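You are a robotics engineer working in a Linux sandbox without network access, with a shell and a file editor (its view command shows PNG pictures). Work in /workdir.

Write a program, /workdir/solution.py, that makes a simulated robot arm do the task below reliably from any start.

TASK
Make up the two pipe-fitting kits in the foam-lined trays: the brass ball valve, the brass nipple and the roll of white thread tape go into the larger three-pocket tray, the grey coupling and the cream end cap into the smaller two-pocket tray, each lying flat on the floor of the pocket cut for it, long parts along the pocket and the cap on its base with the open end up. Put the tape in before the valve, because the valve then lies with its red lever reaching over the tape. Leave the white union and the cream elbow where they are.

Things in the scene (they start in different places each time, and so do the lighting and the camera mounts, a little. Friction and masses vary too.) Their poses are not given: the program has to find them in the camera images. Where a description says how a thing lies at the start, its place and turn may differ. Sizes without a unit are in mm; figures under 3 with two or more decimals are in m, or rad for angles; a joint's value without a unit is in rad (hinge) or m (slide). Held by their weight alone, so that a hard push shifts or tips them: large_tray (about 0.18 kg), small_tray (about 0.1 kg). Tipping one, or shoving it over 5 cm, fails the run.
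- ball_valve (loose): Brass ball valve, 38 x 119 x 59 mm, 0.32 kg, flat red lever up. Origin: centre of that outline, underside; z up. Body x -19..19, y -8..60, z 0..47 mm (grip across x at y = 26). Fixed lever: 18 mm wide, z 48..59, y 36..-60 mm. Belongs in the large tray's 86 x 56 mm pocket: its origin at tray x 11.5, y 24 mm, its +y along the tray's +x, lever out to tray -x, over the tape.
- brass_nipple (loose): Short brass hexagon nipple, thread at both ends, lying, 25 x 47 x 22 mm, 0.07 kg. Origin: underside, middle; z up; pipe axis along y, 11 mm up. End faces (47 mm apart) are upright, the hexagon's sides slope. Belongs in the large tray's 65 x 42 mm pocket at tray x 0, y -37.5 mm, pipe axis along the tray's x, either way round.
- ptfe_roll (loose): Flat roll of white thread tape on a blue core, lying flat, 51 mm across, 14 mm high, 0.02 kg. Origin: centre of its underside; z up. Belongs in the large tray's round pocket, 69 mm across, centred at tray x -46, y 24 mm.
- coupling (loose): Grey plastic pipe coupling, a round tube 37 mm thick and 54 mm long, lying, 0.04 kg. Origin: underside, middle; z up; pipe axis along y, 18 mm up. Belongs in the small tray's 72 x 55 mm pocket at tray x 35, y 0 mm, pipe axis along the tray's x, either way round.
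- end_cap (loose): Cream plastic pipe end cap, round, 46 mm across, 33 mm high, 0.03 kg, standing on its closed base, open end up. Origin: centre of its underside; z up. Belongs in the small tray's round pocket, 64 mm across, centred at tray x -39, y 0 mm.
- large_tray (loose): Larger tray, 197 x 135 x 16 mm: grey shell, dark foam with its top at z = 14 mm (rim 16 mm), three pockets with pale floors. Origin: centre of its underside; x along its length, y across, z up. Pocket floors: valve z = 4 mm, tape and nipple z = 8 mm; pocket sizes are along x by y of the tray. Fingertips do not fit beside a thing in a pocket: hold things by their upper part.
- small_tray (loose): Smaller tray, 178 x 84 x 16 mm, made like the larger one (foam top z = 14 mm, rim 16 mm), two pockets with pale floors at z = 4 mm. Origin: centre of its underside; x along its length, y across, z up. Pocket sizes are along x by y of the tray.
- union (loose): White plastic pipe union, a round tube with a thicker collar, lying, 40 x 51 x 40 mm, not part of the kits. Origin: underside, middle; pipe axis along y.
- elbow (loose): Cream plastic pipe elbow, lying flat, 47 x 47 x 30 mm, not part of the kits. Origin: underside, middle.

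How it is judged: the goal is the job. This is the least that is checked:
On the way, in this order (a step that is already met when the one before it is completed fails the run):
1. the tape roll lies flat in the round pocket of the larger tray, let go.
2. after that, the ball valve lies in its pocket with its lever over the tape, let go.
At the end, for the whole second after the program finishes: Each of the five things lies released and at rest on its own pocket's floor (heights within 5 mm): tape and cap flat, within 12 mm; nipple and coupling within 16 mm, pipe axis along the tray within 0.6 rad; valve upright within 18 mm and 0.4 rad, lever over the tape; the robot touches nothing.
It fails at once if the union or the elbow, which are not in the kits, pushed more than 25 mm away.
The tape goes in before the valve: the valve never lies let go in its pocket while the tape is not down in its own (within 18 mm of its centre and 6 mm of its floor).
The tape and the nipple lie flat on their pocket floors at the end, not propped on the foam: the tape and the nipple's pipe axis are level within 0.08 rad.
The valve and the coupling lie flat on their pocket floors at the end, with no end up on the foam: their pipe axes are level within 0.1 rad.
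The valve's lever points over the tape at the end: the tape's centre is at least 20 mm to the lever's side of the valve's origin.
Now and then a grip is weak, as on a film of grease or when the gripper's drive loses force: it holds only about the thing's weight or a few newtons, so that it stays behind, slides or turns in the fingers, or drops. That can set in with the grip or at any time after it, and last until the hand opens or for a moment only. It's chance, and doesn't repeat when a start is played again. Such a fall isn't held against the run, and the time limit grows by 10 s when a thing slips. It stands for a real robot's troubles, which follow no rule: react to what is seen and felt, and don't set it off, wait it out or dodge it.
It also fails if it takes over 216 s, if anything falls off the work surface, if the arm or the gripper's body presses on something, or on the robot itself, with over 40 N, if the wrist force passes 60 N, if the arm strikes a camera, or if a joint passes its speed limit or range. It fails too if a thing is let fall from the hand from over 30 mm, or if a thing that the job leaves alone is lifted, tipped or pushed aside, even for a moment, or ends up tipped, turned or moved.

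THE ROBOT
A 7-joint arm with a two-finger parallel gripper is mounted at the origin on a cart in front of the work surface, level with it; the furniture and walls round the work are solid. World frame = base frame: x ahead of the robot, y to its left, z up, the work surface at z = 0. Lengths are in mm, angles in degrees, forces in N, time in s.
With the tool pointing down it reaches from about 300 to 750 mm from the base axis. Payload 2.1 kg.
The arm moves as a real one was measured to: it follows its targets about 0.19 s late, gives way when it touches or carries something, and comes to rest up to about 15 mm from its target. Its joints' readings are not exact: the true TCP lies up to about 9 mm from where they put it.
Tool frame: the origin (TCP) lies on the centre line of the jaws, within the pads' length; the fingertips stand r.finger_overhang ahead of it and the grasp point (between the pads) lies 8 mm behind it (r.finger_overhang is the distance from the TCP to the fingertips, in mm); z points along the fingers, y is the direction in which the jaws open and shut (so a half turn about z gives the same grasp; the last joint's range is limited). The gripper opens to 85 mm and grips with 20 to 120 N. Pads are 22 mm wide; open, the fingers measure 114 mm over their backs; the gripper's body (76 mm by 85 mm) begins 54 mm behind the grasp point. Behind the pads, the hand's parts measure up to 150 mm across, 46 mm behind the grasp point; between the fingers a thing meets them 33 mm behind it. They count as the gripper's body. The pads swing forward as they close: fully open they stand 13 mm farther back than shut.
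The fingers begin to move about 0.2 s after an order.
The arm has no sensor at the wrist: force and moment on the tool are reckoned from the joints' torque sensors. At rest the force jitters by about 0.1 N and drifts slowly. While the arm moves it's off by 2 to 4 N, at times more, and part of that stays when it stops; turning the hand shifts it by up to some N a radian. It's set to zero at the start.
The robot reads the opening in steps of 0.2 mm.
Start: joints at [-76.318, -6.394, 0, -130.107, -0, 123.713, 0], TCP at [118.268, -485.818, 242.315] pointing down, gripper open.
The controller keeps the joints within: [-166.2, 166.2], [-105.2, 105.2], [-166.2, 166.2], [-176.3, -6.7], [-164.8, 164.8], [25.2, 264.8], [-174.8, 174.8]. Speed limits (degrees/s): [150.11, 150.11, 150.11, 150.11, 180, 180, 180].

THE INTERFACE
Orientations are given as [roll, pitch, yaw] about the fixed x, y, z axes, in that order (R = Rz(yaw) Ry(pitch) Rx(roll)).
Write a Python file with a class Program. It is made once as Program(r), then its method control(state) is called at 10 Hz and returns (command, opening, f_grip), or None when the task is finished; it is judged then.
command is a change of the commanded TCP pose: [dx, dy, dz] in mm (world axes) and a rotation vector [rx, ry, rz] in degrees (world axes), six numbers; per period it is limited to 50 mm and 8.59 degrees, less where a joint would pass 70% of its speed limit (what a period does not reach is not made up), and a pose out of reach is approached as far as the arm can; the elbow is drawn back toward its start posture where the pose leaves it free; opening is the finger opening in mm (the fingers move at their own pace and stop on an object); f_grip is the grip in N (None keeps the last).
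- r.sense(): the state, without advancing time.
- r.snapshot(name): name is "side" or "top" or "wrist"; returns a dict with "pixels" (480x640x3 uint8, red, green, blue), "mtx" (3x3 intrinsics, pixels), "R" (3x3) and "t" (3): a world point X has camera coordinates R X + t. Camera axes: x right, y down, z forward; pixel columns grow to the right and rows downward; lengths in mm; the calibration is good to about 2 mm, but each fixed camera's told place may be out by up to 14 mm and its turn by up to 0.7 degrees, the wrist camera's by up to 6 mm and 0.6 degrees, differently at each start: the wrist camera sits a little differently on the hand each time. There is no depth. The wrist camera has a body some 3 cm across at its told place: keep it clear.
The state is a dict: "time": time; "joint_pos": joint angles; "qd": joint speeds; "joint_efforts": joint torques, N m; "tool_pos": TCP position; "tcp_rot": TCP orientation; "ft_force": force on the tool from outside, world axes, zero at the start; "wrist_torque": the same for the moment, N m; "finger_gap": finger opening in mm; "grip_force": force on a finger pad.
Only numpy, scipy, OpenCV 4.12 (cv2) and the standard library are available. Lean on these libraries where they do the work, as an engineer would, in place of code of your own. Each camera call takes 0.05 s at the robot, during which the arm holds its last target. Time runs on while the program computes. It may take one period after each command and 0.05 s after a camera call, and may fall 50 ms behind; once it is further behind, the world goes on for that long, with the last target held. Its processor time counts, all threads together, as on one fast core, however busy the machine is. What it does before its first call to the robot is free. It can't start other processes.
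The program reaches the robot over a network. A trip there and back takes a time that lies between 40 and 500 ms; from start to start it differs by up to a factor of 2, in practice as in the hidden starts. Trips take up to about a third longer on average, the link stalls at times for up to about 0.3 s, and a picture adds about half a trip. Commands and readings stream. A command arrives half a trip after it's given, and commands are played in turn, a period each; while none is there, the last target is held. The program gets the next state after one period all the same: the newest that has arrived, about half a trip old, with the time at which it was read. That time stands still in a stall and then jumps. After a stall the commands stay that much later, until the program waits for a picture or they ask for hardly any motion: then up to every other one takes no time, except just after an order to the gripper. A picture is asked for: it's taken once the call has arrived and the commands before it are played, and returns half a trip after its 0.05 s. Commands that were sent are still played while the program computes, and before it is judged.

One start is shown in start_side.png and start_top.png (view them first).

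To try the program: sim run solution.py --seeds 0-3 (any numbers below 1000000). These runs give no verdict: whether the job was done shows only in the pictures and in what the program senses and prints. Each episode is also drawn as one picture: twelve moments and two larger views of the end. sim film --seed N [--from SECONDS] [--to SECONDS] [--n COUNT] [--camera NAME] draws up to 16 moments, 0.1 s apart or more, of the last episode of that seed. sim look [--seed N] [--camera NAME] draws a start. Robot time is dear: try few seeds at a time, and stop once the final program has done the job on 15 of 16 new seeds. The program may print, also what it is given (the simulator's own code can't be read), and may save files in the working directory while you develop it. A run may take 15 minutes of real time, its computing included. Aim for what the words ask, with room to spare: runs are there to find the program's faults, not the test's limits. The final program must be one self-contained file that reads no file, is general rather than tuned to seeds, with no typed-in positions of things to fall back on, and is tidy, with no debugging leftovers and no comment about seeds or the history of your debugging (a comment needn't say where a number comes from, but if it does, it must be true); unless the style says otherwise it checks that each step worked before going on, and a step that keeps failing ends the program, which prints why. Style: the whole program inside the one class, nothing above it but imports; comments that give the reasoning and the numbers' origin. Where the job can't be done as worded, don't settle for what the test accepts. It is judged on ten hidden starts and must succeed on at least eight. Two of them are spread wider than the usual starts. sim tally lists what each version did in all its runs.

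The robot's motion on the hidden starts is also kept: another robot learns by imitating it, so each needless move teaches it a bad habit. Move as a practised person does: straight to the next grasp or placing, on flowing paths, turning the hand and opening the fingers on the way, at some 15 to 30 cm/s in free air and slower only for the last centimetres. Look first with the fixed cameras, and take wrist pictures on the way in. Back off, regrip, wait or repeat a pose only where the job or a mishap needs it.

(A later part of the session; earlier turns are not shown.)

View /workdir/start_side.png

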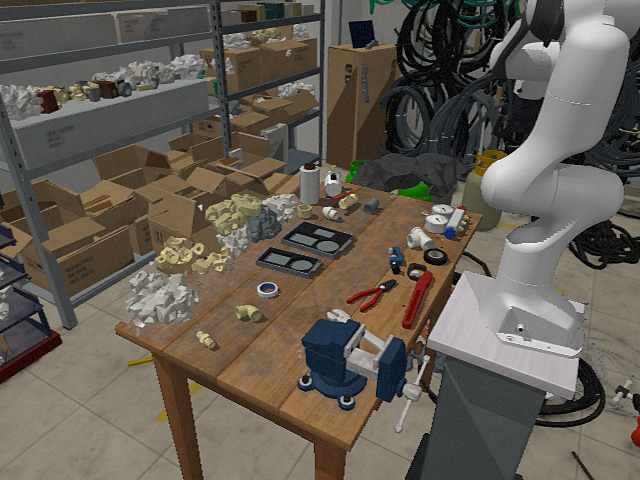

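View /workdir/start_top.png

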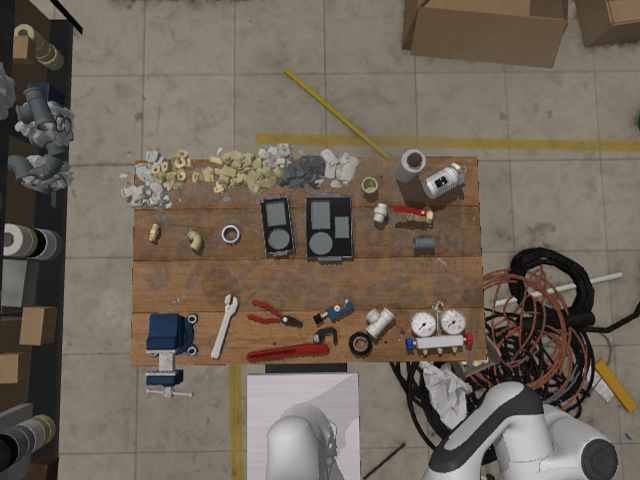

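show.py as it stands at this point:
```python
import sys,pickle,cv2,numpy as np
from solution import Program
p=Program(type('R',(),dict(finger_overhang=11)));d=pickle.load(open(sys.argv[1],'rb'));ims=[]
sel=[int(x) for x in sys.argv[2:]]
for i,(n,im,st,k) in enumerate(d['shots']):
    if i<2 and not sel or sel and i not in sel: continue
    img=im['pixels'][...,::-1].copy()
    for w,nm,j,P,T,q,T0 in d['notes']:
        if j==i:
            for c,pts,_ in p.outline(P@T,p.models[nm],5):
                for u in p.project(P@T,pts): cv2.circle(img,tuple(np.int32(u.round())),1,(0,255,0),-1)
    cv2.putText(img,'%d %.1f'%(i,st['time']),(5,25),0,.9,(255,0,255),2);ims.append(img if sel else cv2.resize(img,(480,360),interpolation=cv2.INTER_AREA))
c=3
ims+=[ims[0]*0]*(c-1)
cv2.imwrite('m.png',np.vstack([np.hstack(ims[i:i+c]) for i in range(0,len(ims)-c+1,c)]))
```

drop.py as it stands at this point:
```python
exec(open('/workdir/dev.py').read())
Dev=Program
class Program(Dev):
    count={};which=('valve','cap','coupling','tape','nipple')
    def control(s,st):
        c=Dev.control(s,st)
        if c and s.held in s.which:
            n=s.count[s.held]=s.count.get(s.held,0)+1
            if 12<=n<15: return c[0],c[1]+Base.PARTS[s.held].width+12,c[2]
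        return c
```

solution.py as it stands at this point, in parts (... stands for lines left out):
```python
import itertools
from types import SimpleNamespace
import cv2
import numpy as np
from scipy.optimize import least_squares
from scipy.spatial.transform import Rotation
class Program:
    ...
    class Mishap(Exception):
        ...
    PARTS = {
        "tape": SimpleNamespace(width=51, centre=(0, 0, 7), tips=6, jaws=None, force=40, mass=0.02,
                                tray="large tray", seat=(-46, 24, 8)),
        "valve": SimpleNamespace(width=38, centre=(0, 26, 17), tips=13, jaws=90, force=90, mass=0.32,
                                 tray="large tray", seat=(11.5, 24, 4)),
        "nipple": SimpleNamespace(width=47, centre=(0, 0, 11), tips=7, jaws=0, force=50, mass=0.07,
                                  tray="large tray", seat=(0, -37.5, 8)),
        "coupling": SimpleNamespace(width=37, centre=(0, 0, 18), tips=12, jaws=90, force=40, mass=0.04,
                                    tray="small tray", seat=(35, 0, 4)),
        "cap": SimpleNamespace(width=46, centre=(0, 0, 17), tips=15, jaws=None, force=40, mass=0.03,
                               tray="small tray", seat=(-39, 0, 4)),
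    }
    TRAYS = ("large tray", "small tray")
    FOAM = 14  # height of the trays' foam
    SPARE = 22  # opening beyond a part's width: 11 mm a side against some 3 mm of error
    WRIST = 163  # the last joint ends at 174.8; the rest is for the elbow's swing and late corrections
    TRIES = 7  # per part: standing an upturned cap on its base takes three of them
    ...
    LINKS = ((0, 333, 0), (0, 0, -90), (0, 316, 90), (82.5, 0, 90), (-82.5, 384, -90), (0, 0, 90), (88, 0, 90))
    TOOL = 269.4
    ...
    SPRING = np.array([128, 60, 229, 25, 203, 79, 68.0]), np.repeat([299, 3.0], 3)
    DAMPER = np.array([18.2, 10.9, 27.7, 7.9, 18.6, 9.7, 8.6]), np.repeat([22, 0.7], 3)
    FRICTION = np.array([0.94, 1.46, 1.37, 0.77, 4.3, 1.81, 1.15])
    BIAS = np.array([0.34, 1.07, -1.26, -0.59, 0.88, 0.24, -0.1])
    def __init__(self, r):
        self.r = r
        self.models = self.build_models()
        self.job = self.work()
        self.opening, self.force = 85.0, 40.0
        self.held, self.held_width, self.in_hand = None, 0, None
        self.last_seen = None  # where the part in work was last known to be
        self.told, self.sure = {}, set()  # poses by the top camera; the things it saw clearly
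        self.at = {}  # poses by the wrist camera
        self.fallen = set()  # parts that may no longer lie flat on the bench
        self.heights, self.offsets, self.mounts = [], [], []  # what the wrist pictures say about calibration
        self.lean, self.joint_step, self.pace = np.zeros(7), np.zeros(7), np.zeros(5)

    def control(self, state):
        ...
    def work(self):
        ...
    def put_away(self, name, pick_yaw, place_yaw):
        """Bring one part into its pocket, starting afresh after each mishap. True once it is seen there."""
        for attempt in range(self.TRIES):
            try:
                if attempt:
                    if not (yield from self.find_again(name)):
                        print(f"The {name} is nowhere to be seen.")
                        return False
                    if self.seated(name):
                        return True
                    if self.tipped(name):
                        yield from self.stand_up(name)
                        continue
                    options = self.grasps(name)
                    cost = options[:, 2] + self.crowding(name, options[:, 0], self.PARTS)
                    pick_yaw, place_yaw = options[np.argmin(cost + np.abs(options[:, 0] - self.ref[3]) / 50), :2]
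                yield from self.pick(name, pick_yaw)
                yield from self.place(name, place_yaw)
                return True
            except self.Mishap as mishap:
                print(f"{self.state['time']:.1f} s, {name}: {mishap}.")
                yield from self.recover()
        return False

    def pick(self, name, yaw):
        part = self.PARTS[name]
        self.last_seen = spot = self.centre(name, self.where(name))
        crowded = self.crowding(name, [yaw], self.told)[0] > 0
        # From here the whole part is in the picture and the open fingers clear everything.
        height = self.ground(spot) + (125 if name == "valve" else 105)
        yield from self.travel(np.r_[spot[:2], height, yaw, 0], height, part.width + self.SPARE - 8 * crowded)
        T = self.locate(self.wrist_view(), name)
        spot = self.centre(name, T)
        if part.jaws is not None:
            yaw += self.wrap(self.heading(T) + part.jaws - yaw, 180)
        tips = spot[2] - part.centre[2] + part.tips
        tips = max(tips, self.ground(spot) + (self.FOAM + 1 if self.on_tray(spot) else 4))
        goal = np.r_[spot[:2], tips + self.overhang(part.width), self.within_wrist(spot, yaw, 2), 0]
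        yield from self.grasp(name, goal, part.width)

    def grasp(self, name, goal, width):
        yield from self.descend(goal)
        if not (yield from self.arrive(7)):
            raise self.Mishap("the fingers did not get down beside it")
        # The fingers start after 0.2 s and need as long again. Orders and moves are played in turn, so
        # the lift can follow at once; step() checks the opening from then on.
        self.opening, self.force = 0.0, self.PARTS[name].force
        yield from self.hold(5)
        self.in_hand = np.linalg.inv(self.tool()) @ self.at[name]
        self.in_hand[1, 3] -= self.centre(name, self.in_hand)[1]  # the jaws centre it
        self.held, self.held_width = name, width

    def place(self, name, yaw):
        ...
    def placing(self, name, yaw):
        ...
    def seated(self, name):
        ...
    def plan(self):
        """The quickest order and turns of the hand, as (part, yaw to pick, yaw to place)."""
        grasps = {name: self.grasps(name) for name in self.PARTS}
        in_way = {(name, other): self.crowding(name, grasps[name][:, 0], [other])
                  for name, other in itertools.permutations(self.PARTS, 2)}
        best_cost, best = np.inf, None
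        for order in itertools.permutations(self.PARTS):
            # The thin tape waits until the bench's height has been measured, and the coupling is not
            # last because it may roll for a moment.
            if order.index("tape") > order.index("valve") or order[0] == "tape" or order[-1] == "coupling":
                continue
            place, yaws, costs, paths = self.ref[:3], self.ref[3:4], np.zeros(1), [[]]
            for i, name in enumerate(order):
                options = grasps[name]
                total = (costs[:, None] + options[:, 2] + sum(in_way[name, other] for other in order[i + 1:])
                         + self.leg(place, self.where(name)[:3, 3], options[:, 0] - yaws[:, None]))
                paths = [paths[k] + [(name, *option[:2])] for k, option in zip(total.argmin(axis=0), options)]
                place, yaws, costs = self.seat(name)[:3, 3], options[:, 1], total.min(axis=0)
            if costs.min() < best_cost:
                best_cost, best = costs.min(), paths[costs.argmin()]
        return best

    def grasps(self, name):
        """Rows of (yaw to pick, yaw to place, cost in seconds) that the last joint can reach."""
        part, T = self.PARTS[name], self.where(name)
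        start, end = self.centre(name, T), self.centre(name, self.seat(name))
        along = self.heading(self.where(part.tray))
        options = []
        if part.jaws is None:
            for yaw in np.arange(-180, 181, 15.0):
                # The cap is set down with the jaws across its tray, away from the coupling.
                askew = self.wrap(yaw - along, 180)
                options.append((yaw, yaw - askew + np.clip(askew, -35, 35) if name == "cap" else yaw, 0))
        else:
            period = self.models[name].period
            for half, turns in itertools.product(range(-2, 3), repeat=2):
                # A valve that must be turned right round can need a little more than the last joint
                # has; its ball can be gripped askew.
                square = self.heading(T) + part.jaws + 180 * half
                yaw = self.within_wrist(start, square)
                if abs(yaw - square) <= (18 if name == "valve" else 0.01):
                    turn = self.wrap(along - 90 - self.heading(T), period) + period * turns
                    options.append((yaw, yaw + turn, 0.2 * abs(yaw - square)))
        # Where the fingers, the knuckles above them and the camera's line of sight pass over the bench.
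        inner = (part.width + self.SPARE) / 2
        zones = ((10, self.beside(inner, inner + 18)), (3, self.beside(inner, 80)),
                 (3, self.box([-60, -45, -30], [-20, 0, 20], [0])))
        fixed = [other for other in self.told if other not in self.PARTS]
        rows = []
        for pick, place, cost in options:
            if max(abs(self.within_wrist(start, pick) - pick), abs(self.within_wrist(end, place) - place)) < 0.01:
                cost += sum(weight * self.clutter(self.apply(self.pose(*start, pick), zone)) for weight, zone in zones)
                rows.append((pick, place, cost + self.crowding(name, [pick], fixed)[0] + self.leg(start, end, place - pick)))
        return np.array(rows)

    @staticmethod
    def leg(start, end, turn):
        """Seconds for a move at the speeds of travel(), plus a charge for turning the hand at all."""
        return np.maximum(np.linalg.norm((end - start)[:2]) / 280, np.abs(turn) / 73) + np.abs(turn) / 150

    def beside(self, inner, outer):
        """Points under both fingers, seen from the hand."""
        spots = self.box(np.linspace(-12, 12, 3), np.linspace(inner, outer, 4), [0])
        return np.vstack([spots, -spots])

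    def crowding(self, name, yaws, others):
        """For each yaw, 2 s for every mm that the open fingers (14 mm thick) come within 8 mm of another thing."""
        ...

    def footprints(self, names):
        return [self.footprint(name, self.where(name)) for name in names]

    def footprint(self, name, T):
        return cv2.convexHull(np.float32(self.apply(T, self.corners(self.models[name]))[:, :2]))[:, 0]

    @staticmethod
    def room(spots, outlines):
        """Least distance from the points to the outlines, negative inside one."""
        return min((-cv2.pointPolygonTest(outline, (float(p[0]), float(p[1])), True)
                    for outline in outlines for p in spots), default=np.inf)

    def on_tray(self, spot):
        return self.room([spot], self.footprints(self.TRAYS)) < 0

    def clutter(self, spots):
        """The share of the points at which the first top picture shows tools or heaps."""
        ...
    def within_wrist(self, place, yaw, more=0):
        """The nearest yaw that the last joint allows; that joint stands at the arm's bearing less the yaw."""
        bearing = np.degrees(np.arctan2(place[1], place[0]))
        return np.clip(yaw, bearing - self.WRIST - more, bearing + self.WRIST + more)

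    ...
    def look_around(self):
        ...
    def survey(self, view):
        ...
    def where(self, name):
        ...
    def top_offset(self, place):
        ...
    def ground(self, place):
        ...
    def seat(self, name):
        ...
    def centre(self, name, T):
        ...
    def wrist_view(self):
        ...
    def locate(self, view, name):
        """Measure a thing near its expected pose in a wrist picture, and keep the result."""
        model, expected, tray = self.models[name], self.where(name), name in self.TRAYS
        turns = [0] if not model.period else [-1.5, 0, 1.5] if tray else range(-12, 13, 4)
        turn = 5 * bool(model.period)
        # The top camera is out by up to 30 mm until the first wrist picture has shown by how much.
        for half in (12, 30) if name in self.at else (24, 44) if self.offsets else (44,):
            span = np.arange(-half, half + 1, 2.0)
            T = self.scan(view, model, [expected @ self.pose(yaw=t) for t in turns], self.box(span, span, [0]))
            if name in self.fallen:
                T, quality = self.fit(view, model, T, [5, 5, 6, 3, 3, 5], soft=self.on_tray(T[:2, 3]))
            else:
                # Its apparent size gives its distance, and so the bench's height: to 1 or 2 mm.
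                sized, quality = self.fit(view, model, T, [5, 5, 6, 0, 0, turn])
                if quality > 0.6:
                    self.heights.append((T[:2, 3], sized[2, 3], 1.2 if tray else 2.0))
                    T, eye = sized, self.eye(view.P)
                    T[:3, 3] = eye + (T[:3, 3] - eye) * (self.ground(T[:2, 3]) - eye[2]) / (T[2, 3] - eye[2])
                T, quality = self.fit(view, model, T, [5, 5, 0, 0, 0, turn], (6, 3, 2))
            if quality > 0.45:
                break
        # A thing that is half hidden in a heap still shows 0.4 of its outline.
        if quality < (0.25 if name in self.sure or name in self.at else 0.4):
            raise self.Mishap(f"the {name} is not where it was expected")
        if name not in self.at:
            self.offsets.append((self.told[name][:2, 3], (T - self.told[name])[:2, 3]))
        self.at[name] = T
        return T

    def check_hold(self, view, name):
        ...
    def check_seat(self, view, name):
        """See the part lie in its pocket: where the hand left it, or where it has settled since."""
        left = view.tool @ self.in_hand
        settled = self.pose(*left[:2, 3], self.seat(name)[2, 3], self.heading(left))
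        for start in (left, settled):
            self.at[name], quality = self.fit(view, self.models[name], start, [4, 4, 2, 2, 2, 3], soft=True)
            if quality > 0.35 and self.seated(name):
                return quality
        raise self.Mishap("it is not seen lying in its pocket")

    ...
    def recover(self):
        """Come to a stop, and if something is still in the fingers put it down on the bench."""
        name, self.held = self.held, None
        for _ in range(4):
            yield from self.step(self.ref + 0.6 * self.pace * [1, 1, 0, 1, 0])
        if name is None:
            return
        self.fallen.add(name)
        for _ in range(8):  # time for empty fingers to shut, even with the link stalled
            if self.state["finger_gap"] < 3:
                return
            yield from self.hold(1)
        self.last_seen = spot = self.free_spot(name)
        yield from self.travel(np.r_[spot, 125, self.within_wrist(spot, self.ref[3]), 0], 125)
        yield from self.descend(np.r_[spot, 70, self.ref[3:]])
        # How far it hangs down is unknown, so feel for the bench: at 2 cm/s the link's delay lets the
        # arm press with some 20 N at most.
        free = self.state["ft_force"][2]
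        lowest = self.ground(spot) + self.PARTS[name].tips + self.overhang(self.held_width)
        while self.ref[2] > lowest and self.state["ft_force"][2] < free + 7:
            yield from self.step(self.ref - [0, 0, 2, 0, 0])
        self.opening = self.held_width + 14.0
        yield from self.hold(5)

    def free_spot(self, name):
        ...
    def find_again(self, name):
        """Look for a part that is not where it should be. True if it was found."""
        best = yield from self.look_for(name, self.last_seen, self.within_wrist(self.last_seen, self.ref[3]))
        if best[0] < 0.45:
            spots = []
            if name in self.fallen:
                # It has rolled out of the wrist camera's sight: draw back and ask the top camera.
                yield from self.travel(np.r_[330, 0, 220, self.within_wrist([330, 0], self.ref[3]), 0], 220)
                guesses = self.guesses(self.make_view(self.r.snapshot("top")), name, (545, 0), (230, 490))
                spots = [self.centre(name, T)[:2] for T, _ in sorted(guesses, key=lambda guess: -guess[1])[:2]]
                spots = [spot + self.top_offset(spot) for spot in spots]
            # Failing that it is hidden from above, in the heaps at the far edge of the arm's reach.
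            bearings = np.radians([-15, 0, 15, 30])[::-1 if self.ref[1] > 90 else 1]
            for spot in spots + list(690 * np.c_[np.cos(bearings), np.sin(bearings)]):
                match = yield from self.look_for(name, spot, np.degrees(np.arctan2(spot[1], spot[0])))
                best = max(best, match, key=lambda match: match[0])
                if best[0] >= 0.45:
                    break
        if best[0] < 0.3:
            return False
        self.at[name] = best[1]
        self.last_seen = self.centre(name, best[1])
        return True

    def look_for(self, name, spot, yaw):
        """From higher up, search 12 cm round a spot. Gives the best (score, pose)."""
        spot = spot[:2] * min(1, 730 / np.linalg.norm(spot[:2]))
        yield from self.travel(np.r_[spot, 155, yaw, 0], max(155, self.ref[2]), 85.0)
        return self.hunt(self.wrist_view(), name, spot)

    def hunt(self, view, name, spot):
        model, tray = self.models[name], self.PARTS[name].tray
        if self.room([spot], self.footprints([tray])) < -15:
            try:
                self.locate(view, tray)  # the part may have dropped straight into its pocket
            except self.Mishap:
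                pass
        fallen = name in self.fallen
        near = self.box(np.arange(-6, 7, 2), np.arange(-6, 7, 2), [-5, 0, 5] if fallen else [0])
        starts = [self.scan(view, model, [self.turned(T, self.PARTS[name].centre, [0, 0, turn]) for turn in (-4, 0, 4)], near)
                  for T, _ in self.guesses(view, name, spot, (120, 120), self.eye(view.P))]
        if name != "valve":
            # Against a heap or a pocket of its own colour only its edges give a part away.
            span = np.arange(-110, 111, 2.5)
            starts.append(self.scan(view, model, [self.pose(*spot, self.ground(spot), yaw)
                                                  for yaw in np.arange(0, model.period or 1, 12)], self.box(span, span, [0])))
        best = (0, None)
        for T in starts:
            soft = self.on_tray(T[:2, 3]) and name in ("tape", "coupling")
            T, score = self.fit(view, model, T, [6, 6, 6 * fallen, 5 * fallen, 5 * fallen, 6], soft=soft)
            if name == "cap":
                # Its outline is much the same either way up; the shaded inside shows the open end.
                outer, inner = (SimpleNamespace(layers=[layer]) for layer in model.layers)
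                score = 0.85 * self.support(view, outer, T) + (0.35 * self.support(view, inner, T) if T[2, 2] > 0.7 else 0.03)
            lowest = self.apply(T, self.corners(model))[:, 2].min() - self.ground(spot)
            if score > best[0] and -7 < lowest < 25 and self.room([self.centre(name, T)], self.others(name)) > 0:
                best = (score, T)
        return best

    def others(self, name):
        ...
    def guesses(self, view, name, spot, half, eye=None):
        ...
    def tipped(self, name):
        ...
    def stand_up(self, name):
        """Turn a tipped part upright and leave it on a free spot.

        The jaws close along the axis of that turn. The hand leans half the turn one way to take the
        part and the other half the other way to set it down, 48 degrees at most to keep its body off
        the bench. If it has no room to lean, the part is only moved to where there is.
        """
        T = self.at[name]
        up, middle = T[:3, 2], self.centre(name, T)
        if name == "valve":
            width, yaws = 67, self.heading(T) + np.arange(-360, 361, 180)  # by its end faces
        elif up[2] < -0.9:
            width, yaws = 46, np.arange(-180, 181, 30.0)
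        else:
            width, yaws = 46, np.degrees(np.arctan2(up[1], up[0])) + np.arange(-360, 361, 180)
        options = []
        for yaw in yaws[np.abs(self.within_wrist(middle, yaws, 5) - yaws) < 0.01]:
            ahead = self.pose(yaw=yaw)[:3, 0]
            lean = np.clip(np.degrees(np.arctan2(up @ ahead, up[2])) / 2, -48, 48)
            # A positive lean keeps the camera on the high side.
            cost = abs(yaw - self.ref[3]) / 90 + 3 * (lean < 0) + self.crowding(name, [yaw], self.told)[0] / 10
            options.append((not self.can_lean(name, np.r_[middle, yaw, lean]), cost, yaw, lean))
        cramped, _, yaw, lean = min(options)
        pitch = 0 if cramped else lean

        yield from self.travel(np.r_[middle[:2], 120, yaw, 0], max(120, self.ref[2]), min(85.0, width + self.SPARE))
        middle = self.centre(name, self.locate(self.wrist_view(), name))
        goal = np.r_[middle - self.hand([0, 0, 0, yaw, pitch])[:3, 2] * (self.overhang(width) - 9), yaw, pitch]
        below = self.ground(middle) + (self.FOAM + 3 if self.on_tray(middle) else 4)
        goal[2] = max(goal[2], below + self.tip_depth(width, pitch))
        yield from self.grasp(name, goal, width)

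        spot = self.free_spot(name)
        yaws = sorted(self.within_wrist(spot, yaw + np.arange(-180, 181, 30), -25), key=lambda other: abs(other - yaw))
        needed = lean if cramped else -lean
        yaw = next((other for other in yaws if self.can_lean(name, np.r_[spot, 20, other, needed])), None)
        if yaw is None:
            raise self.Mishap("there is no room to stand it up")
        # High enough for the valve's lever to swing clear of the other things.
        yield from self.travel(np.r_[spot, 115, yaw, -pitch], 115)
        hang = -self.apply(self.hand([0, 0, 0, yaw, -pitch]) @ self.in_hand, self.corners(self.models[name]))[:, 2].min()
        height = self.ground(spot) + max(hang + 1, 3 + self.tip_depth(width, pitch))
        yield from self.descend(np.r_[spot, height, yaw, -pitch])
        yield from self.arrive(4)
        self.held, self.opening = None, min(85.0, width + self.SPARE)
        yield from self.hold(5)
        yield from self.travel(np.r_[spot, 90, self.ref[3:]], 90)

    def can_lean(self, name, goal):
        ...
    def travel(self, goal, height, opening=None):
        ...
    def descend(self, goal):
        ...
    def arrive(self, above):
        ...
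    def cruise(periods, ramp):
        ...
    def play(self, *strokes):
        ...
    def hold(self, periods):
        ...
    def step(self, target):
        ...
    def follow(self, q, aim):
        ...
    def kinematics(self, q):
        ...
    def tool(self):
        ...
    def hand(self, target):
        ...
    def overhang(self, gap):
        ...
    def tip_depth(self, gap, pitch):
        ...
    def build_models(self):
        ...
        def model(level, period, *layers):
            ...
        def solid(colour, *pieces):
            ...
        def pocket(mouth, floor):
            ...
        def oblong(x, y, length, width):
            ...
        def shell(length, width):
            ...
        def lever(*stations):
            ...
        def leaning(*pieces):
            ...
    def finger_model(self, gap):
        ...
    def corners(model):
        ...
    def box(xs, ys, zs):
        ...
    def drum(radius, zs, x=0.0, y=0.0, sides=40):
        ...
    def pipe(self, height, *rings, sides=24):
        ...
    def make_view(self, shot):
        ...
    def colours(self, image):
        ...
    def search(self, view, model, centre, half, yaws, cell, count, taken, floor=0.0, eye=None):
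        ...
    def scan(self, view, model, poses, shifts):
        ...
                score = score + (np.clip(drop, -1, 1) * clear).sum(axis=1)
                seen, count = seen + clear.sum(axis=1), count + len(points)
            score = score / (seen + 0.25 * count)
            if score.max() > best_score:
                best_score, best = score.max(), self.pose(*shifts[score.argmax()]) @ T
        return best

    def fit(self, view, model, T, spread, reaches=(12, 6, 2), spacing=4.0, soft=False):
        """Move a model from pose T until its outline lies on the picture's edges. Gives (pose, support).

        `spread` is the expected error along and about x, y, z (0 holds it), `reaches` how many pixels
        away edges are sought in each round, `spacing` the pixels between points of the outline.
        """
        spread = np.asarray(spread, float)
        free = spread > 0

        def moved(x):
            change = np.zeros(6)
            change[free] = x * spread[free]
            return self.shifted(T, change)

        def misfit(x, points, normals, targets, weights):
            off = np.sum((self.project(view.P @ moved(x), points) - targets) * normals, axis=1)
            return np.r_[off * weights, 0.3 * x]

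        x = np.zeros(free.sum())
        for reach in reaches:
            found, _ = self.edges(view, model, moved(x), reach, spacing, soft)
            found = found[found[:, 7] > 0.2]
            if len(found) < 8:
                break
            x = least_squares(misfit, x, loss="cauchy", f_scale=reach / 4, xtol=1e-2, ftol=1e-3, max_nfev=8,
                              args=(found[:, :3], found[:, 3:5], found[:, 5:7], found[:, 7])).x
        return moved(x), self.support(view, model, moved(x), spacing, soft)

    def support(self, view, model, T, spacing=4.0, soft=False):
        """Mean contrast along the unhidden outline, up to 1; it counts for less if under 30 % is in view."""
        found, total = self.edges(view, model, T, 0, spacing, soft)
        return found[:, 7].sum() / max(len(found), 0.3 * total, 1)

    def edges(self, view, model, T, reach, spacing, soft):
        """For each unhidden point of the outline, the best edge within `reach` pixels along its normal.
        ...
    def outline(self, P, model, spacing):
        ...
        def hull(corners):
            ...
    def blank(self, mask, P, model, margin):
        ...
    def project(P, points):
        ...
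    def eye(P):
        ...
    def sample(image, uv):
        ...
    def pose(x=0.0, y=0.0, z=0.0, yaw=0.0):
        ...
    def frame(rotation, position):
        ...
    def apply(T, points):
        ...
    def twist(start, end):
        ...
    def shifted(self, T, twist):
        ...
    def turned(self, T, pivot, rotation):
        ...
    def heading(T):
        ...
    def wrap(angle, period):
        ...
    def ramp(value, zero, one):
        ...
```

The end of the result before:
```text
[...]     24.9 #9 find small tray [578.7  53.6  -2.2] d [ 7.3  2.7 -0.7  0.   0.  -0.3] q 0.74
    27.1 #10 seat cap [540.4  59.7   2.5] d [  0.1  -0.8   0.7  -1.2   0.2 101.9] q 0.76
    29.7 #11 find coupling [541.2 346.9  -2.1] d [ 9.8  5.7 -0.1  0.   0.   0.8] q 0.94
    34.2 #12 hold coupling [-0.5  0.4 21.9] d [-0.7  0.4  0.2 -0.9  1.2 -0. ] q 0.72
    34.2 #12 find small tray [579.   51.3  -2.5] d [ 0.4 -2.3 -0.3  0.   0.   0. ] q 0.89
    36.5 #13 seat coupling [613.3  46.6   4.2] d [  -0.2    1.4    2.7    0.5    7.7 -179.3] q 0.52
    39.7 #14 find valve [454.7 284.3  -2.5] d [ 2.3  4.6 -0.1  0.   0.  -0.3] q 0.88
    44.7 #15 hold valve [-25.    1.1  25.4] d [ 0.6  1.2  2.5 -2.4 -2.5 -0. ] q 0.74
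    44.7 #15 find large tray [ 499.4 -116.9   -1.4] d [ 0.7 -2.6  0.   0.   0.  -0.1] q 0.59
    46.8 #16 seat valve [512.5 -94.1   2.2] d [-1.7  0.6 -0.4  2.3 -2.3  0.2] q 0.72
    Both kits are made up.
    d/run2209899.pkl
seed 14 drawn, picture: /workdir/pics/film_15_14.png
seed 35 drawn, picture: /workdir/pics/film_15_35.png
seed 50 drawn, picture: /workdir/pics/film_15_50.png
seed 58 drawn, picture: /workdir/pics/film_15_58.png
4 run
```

```bash
cd /workdir; python3 show.py d/run2210804.pkl 4 5 6 17 21 22; cp m.png m0.png; python3 show.py d/run2210106.pkl 11 12 13;python3 -c "
import cv2,numpy as np
cv2.imwrite('m.png',np.vstack([cv2.imread(f) for f in ('m0.png','m.png')]))"
```

View /workdir/m.png

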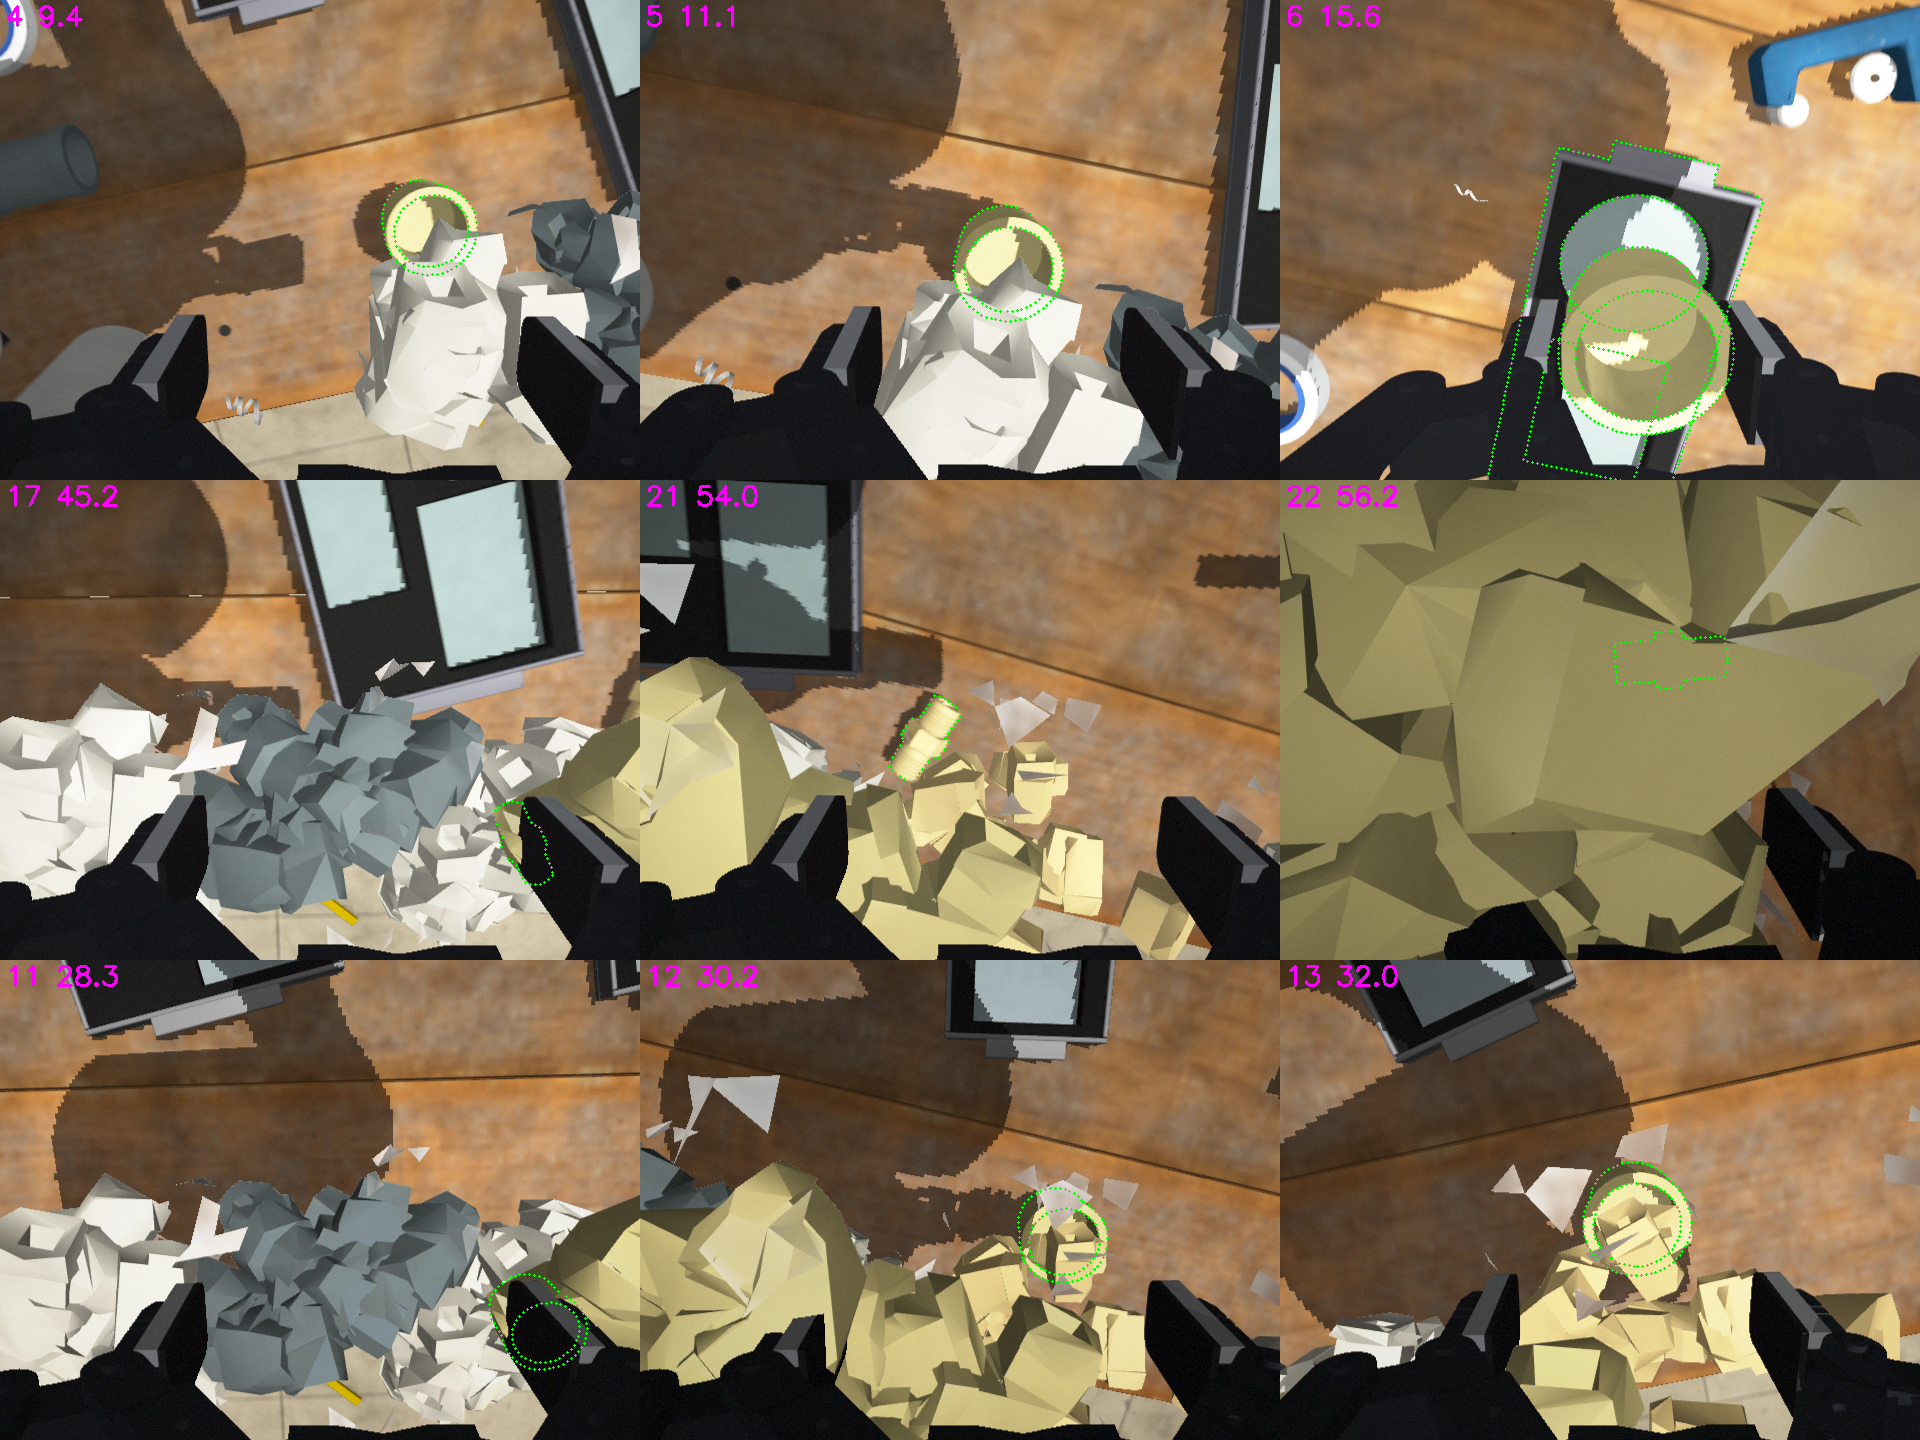

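```bash
cd /workdir; cat > ed.py <<'E'
s=open('solution.py').read()
def rep(a,b,new):
    global s
    i=s.index(a);j=s.index(b,i) if b else len(s);s=s[:i]+new+s[j:]
def sub(a,b):
    global s
    assert s.count(a)==1,(s.count(a),a)
    s=s.replace(a,b)
def save(): open('solution.py','w').write(s)
E
python3 - <<'E'
exec(open('ed.py').read())
sub('''        for attempt in range(self.TRIES):
            try:
                if attempt:
''','''        self.last_seen = self.centre(name, self.where(name))
        for attempt in range(self.TRIES):
            try:
                if attempt or name not in self.sure:
''')
sub("        self.last_seen = spot = self.centre(name, self.where(name))\n        crowded","        spot = self.centre(name, self.where(name))\n        crowded")
rep("        # A thing that is half hidden in a heap","        if name not in self.at:",'''        # A thing that is half hidden in a heap still shows 0.4 of its outline.
        if quality < 0.3:
            if name in self.at and name not in self.fallen:
                return expected  # a tall heap blocks the view, and nothing has touched it since it was measured
            raise self.Mishap(f"the {name} is not where it was expected")
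''')
rep("        best = yield from self.look_for(name, self.last_seen","        if best[0] < 0.3:",'''        best = yield from self.look_for(name, self.last_seen, self.ref[3] if name in self.fallen else None)
        if best[0] < 0.45:
            if name in self.fallen:
                # It has rolled out of the wrist camera's sight: draw back and ask the top camera.
                yield from self.travel(np.r_[330, 0, 220, self.within_wrist([330, 0], self.ref[3]), 0], 220)
                guesses = self.guesses(self.make_view(self.r.snapshot("top")), name, (545, 0), (230, 490))
                spots = [self.centre(name, T)[:2] for T, _ in sorted(guesses, key=lambda guess: -guess[1])[:2]]
                spots = [spot + self.top_offset(spot) for spot in spots] + [self.last_seen]
            else:
                # It is hidden from above, so look along the heaps at the far edge of the arm's reach.
                bearings = np.radians([-15, 0, 15, 30])
                spots = sorted(690 * np.c_[np.cos(bearings), np.sin(bearings)], key=lambda spot: abs(spot[1] - self.ref[1]))
                spots = [spot for spot in spots if np.linalg.norm(spot - self.ref[:2]) > 70]
            for spot in spots:
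                best = max(best, (yield from self.look_for(name, spot)), key=lambda match: match[0])
                if best[0] >= 0.45:
                    break
''')
rep("    def look_for(","        yield from self.travel(np.r_[spot, 155",'''    def look_for(self, name, spot, yaw=None):
        """From higher up, search 12 cm round a spot. Gives the best (score, pose).

        Unless a yaw is given, the camera is on the robot's side of the hand, away from the heaps.
        """
        spot = spot[:2] * min(1, 730 / np.linalg.norm(spot[:2]))
        yaw = self.bearing(spot) if yaw is None else self.within_wrist(spot, yaw)
''')
sub('''        bearing = np.degrees(np.arctan2(place[1], place[0]))
        return np.clip(yaw, bearing - self.WRIST - more, bearing + self.WRIST + more)''','''        return np.clip(yaw, self.bearing(place) - self.WRIST - more, self.bearing(place) + self.WRIST + more)''')
sub('''    @staticmethod
    def wrap(''','''    @staticmethod
    def bearing(vector):
        return np.degrees(np.arctan2(vector[1], vector[0]))

    @staticmethod
    def wrap(''')
sub("np.degrees(np.arctan2(up[1], up[0]))","self.bearing(up)")
rep("            T, score = self.fit(view, model, T, [6, 6, 6 * fallen","        return best",'''            T, _ = self.fit(view, model, T, [6, 6, 6 * fallen, 5 * fallen, 5 * fallen, 6], soft=soft)
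            if name == "cap":
                # Its outline is much the same either way up; the shaded inside shows the open end.
                outer, inner = (self.support(view, SimpleNamespace(layers=[layer]), T, least=0.7) for layer in model.layers)
                score = 0.85 * outer + (0.35 * inner if T[2, 2] > 0.7 else 0.03)
            else:
                score = self.support(view, model, T, soft=soft, least=0.7)
            middle = self.centre(name, T)
            resting = -7 < self.apply(T, self.corners(model))[:, 2].min() - self.ground(spot) < 25
            if score > best[0] and resting and np.hypot(*middle[:2]) < 765 and self.room([middle], self.others(name)) > 0:
                best = (score, T)
''')
sub('''spacing=4.0, soft=False):
        """Mean contrast along the unhidden outline, up to 1; it counts for less if under 30 % is in view."""''','''spacing=4.0, soft=False, least=0.3):
        """Mean contrast along the unhidden outline, up to 1; less if a smaller share than `least` is in view."""''')
sub("0.3 * total, 1)","least * total, 1)")
sub('''        zones = ((10, self.beside(inner, inner + 18)), (3, self.beside(inner, 80)),
                 (3, self.box([-60, -45, -30], [-20, 0, 20], [0])))''','''        sight = self.box([-70, -50, -30], [-20, 0, 20], [0])
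        zones = ((10, self.beside(inner, inner + 18)), (3, self.beside(inner, 80)), (5, sight))''')
sub('''                rows.append((pick''','''                cost += 3 * self.clutter(self.apply(self.pose(*end, place), sight))
                rows.append((pick''')
sub('''        raise self.Mishap("it is not seen lying in its pocket")''','''        self.fallen.add(name)
        raise self.Mishap("it is not seen lying in its pocket")''')
sub('''            raise self.Mishap("the fingers did not get down beside it")''','''            self.fallen.add(name)
            raise self.Mishap("the fingers did not get down beside it")''')
sub('''        self.held, self.opening = None, min(85.0, width + self.SPARE)
''','''        self.held, self.opening = None, min(85.0, width + self.SPARE)
        self.last_seen = spot
''')
sub("self.fallen = set()  # parts that may no longer lie flat on the bench","self.fallen = set()  # parts that have been disturbed and may no longer lie flat on the bench")
save()
E
cat > drop.py <<'E'
exec(open('/workdir/dev.py').read())
Dev=Program
class Program(Dev):
    count={};which=('valve','cap','coupling','tape','nipple')
    def control(s,st):
        c=Dev.control(s,st)
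        if c and s.held in s.which:
            n=s.count[s.held]=s.count.get(s.held,0)+1
            if 12<=n<15: return c[0],c[1]+Base.PARTS[s.held].width+12,c[2]
        return c
E
sim run drop.py --seeds 5,6
```

```text
seed 5: ran (74.65 s, 2.43 s of it while the program computed)
  peaks (forces smoothed over 0.04 s; joint_speed as a share of its limit): {'wrist_N': 9.36, 'joint_speed': 0.69}
  printed:
    [('cap', -90, -49), ('coupling', -47, -14), ('tape', 15, 15), ('nipple', 32, 83), ('valve', 71, -7)] unsure set()
    3.8 #2 find cap [ 539.2 -385.2   -1.6] d [  2.2 -11.1  -1.6   0.    0.    0. ] q 0.74
    8.0 s, cap: it slipped in the fingers.
    10.0 #3 hunt cap [ 507.9 -217.8   37.6] d [-37.5 -69.7  37.6 133.3  14.6  -2.1] q 0.64
    11.7 #4 find cap [ 505.8 -221.5   48.1] d [-2.1 -3.6 10.4 26.7 -4.8 -4.9] q 0.82
    20.4 #5 hunt cap [421.6 361.8  36.4] d [  1.6   1.8  36.4 174.9  -5.3   2.9] q 0.85
    21.9 #6 find cap [421.5 362.   36. ] d [-0.1  0.2 -0.3 -0.5 -0.1  0.4] q 0.94
    31.6 #7 hunt cap [416.6 338.4  31.8] d [  -3.4  -21.6   31.8   -2.  -132.9 -120. ] q 0.63
    35.3 #8 find cap [416.2 335.6  27.5] d [-0.4 -2.8 -4.3  9.  -2.6  0.1] q 0.58
    45.3 #9 hunt cap [422.1 362.2  37. ] d [   2.1    2.2   37.  -175.8   -3.3   -0.5] q 0.84
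    47.0 #10 find cap [420.7 362.1  35.6] d [-1.4 -0.1 -1.3  0.5 -1.7  0.9] q 0.93
       arrive False 0.9 s [-0.3  7.4 13.5] [420.  360.   23.9  60.  -48. ]
    57.3 #11 hunt cap [408.9 327.2  -0.6] d [-11.1 -32.8  -0.6  -2.8  -6.5  37.6] q 0.44
    62.1 #13 hunt cap [404.2 328.7  -2.4] d [ 4.4  9.7 -2.4  0.8 -0.6 -3.7] q 1.02
    63.4 #14 find cap [403.6 328.1  -1.7] d [-0.6 -0.6  0.7 -1.2 -0.1  1.5] q 0.87
       arrive False 0.9 s [-3.6 17.3 -9.8] [403.4 328.2  22.   30.    0. ]
    65.4 s, cap: the fingers did not get down beside it.
    67.3 #15 hunt cap [396.  337.3  23.5] d [-8.   8.8 23.5 76.9 23.2 30.4] q 0.46
    69.7 #16 find cap [392.4 340.7  25.3] d [ -3.5   3.5   1.9  17.7 -17.3   4.4] q 0.70
       arrive False 0.9 s [ -2.8  17.6 -10.4] [402.2 327.2  26.9 -55.   39.6]
    72.6 s, cap: the fingers did not get down beside it.
    Stopping: the cap could not be put in its pocket.
    d/run2213084.pkl
seed 6: ran (78.13 s, 2.95 s of it while the program computed)
  peaks (forces smoothed over 0.04 s; joint_speed as a share of its limit): {'wrist_N': 11.77, 'joint_speed': 0.56}
  printed:
    [('cap', -45, -39), ('tape', -60, -60), ('coupling', -66, -4), ('nipple', -41, -93), ('valve', -170, -3)] unsure set()
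    3.6 #2 find cap [ 396.  -310.7   -1.1] d [-1.9 -1.5 -1.1  0.   0.   0. ] q 0.79
    7.9 #3 hold cap [-0.4  0.1 24.4] d [0. 0. 0. 0. 0. 0.] q 0.00
    7.9 #3 find small tray [472.4 -45.9  -1.8] d [ 5.2  1.6 -0.8  0.   0.  -0.1] q 0.93
    8.1 s, cap: it slipped in the fingers.
    9.7 #4 hunt cap [ 424.7 -112.1   -0.6] d [ 1.2 -4.6 -0.6 -0.4  0.2 -3.6] q 0.98
    11.6 #5 find cap [ 423.7 -111.4   -1.2] d [-0.9  0.7 -0.6  0.2  0.4  0.1] q 0.83
    15.5 #6 hold cap [-1.6 -0.2 23.5] d [-2.3 -0.3 -0.1  0.7  0.9 -0. ] q 0.73
    15.5 #6 find small tray [472.4 -46.1  -1.6] d [-0.  -0.2  0.2  0.   0.  -0.1] q 0.90
    17.8 #7 seat cap [434.4 -43.1   3.2] d [  0.9  -0.1   0.8  -1.3   0.6 140.2] q 0.77
    20.5 #8 find tape [532.1 281.1  -1.5] d [ 6.8 -2.2 -0.1  0.   0.   0. ] q 0.96
    24.3 #9 hold tape [-0.4  1.4 42.9] d [ 0.2  1.4 29.2 -1.7 -0.2  0.2] q 0.73
    24.3 #9 find large tray [544.2 103.6  -1.2] d [ 0.8  0.2  0.4  0.   0.  -0.3] q 0.78
    25.1 s, tape: it slipped in the fingers.
    26.9 #10 find large tray [544.9 101.6  -1.1] d [ 0.7 -2.   0.1  0.   0.   0. ] q 0.72
    26.9 #10 hunt tape [496.3 120.6   4. ] d [ -4.3 -10.    4.   -6.2  -3.2  -3.4] q 0.80
    28.2 #11 find tape [495.4 122.9   6.3] d [-0.9  2.3  2.3  4.3  2.2  1. ] q 0.71
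    31.5 #12 hold tape [-1.4  0.  14.5] d [-3.1 -0.  -0.4  0.2 -1.8 -0. ] q 0.65
    31.5 #12 find large tray [544.2 103.8  -0.8] d [-0.7  2.1  0.3  0.   0.   0.2] q 0.82
    33.6 #13 seat tape [499.1 129.6   7. ] d [-0.5 -0.8 -0.2 -0.5  0.2 91.3] q 0.70
    36.0 #14 find coupling [425.9 405.6  -1. ] d [ 4.3  3.2 -0.1  0.   0.  -1.4] q 0.94
    40.0 s, coupling: it slipped in the fingers.
    42.2 #15 hunt coupling [461.9 205.7   0.6] d [-13.   56.5   0.6   1.1  -3.3  53. ] q 0.88
    43.9 #16 find coupling [462.  207.9  -0.3] d [ 0.1  2.1 -0.9  0.1 -0.3 -0.1] q 0.88
    48.0 #17 hold coupling [-1.8 -0.1 22.4] d [-2.8  1.1  0.8 -2.9  0.4  0. ] q 0.77
    48.0 #17 find small tray [472.5 -47.8  -1.3] d [ 0.1 -1.7  0.3  0.   0.   0.1] q 0.92
    50.1 #18 seat coupling [507.9 -51.3   3.2] d [   0.6   -0.7    0.5   -0.3   -0.3 -179.8] q 0.58
    52.0 #19 find nipple [ 605.6 -130.7   -1.2] d [-2.8 -5.   0.1  0.   0.   2.5] q 0.87
    56.0 #20 hold nipple [-5.   3.8 63.9] d [-5.5  3.9 48.6 11.3  0.   0. ] q 0.65
    56.0 #20 find large tray [543. 102.  -1.] d [-1.2 -1.8 -0.2  0.   0.   0.1] q 0.72
    56.1 s, nipple: it slipped in the fingers.
    57.9 #21 hunt nipple [533.   66.8   5.5] d [-33.3  68.9   5.5   0.1  -1.   93.4] q 0.87
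    60.2 #22 find valve [ 611.6 -253.8   -1.2] d [-5.2 -2.2 -0.   0.   0.   0.6] q 0.78
    64.3 s, valve: it slipped in the fingers.
    66.2 #23 hunt valve [ 595.  -121.2   -1.8] d [  6.6 -21.7  -1.8  -3.    1.4 155. ] q 0.83
    68.9 #24 find valve [ 592.2 -120.7   -2.5] d [-2.9  0.6 -0.7  0.1  1.2  0. ] q 0.88
    73.7 #25 hold valve [-30.8  -0.4  23. ] d [-2.2  0.   0.7 -0.3  1.2  0. ] q 0.75
    73.7 #25 find large tray [544.7 102.8  -1.1] d [ 1.7  0.8 -0.2  0.   0.  -0.4] q 0.72
    75.8 #26 seat valve [557.7 126.1   1.3] d [ 0.   0.1 -1.5 -0.4 -2.   0. ] q 0.76
    Both kits are made up.
    d/run2213245.pkl
seed 5 drawn, picture: /workdir/pics/film_17_5.png
seed 6 drawn, picture: /workdir/pics/film_17_6.png
2 run
```

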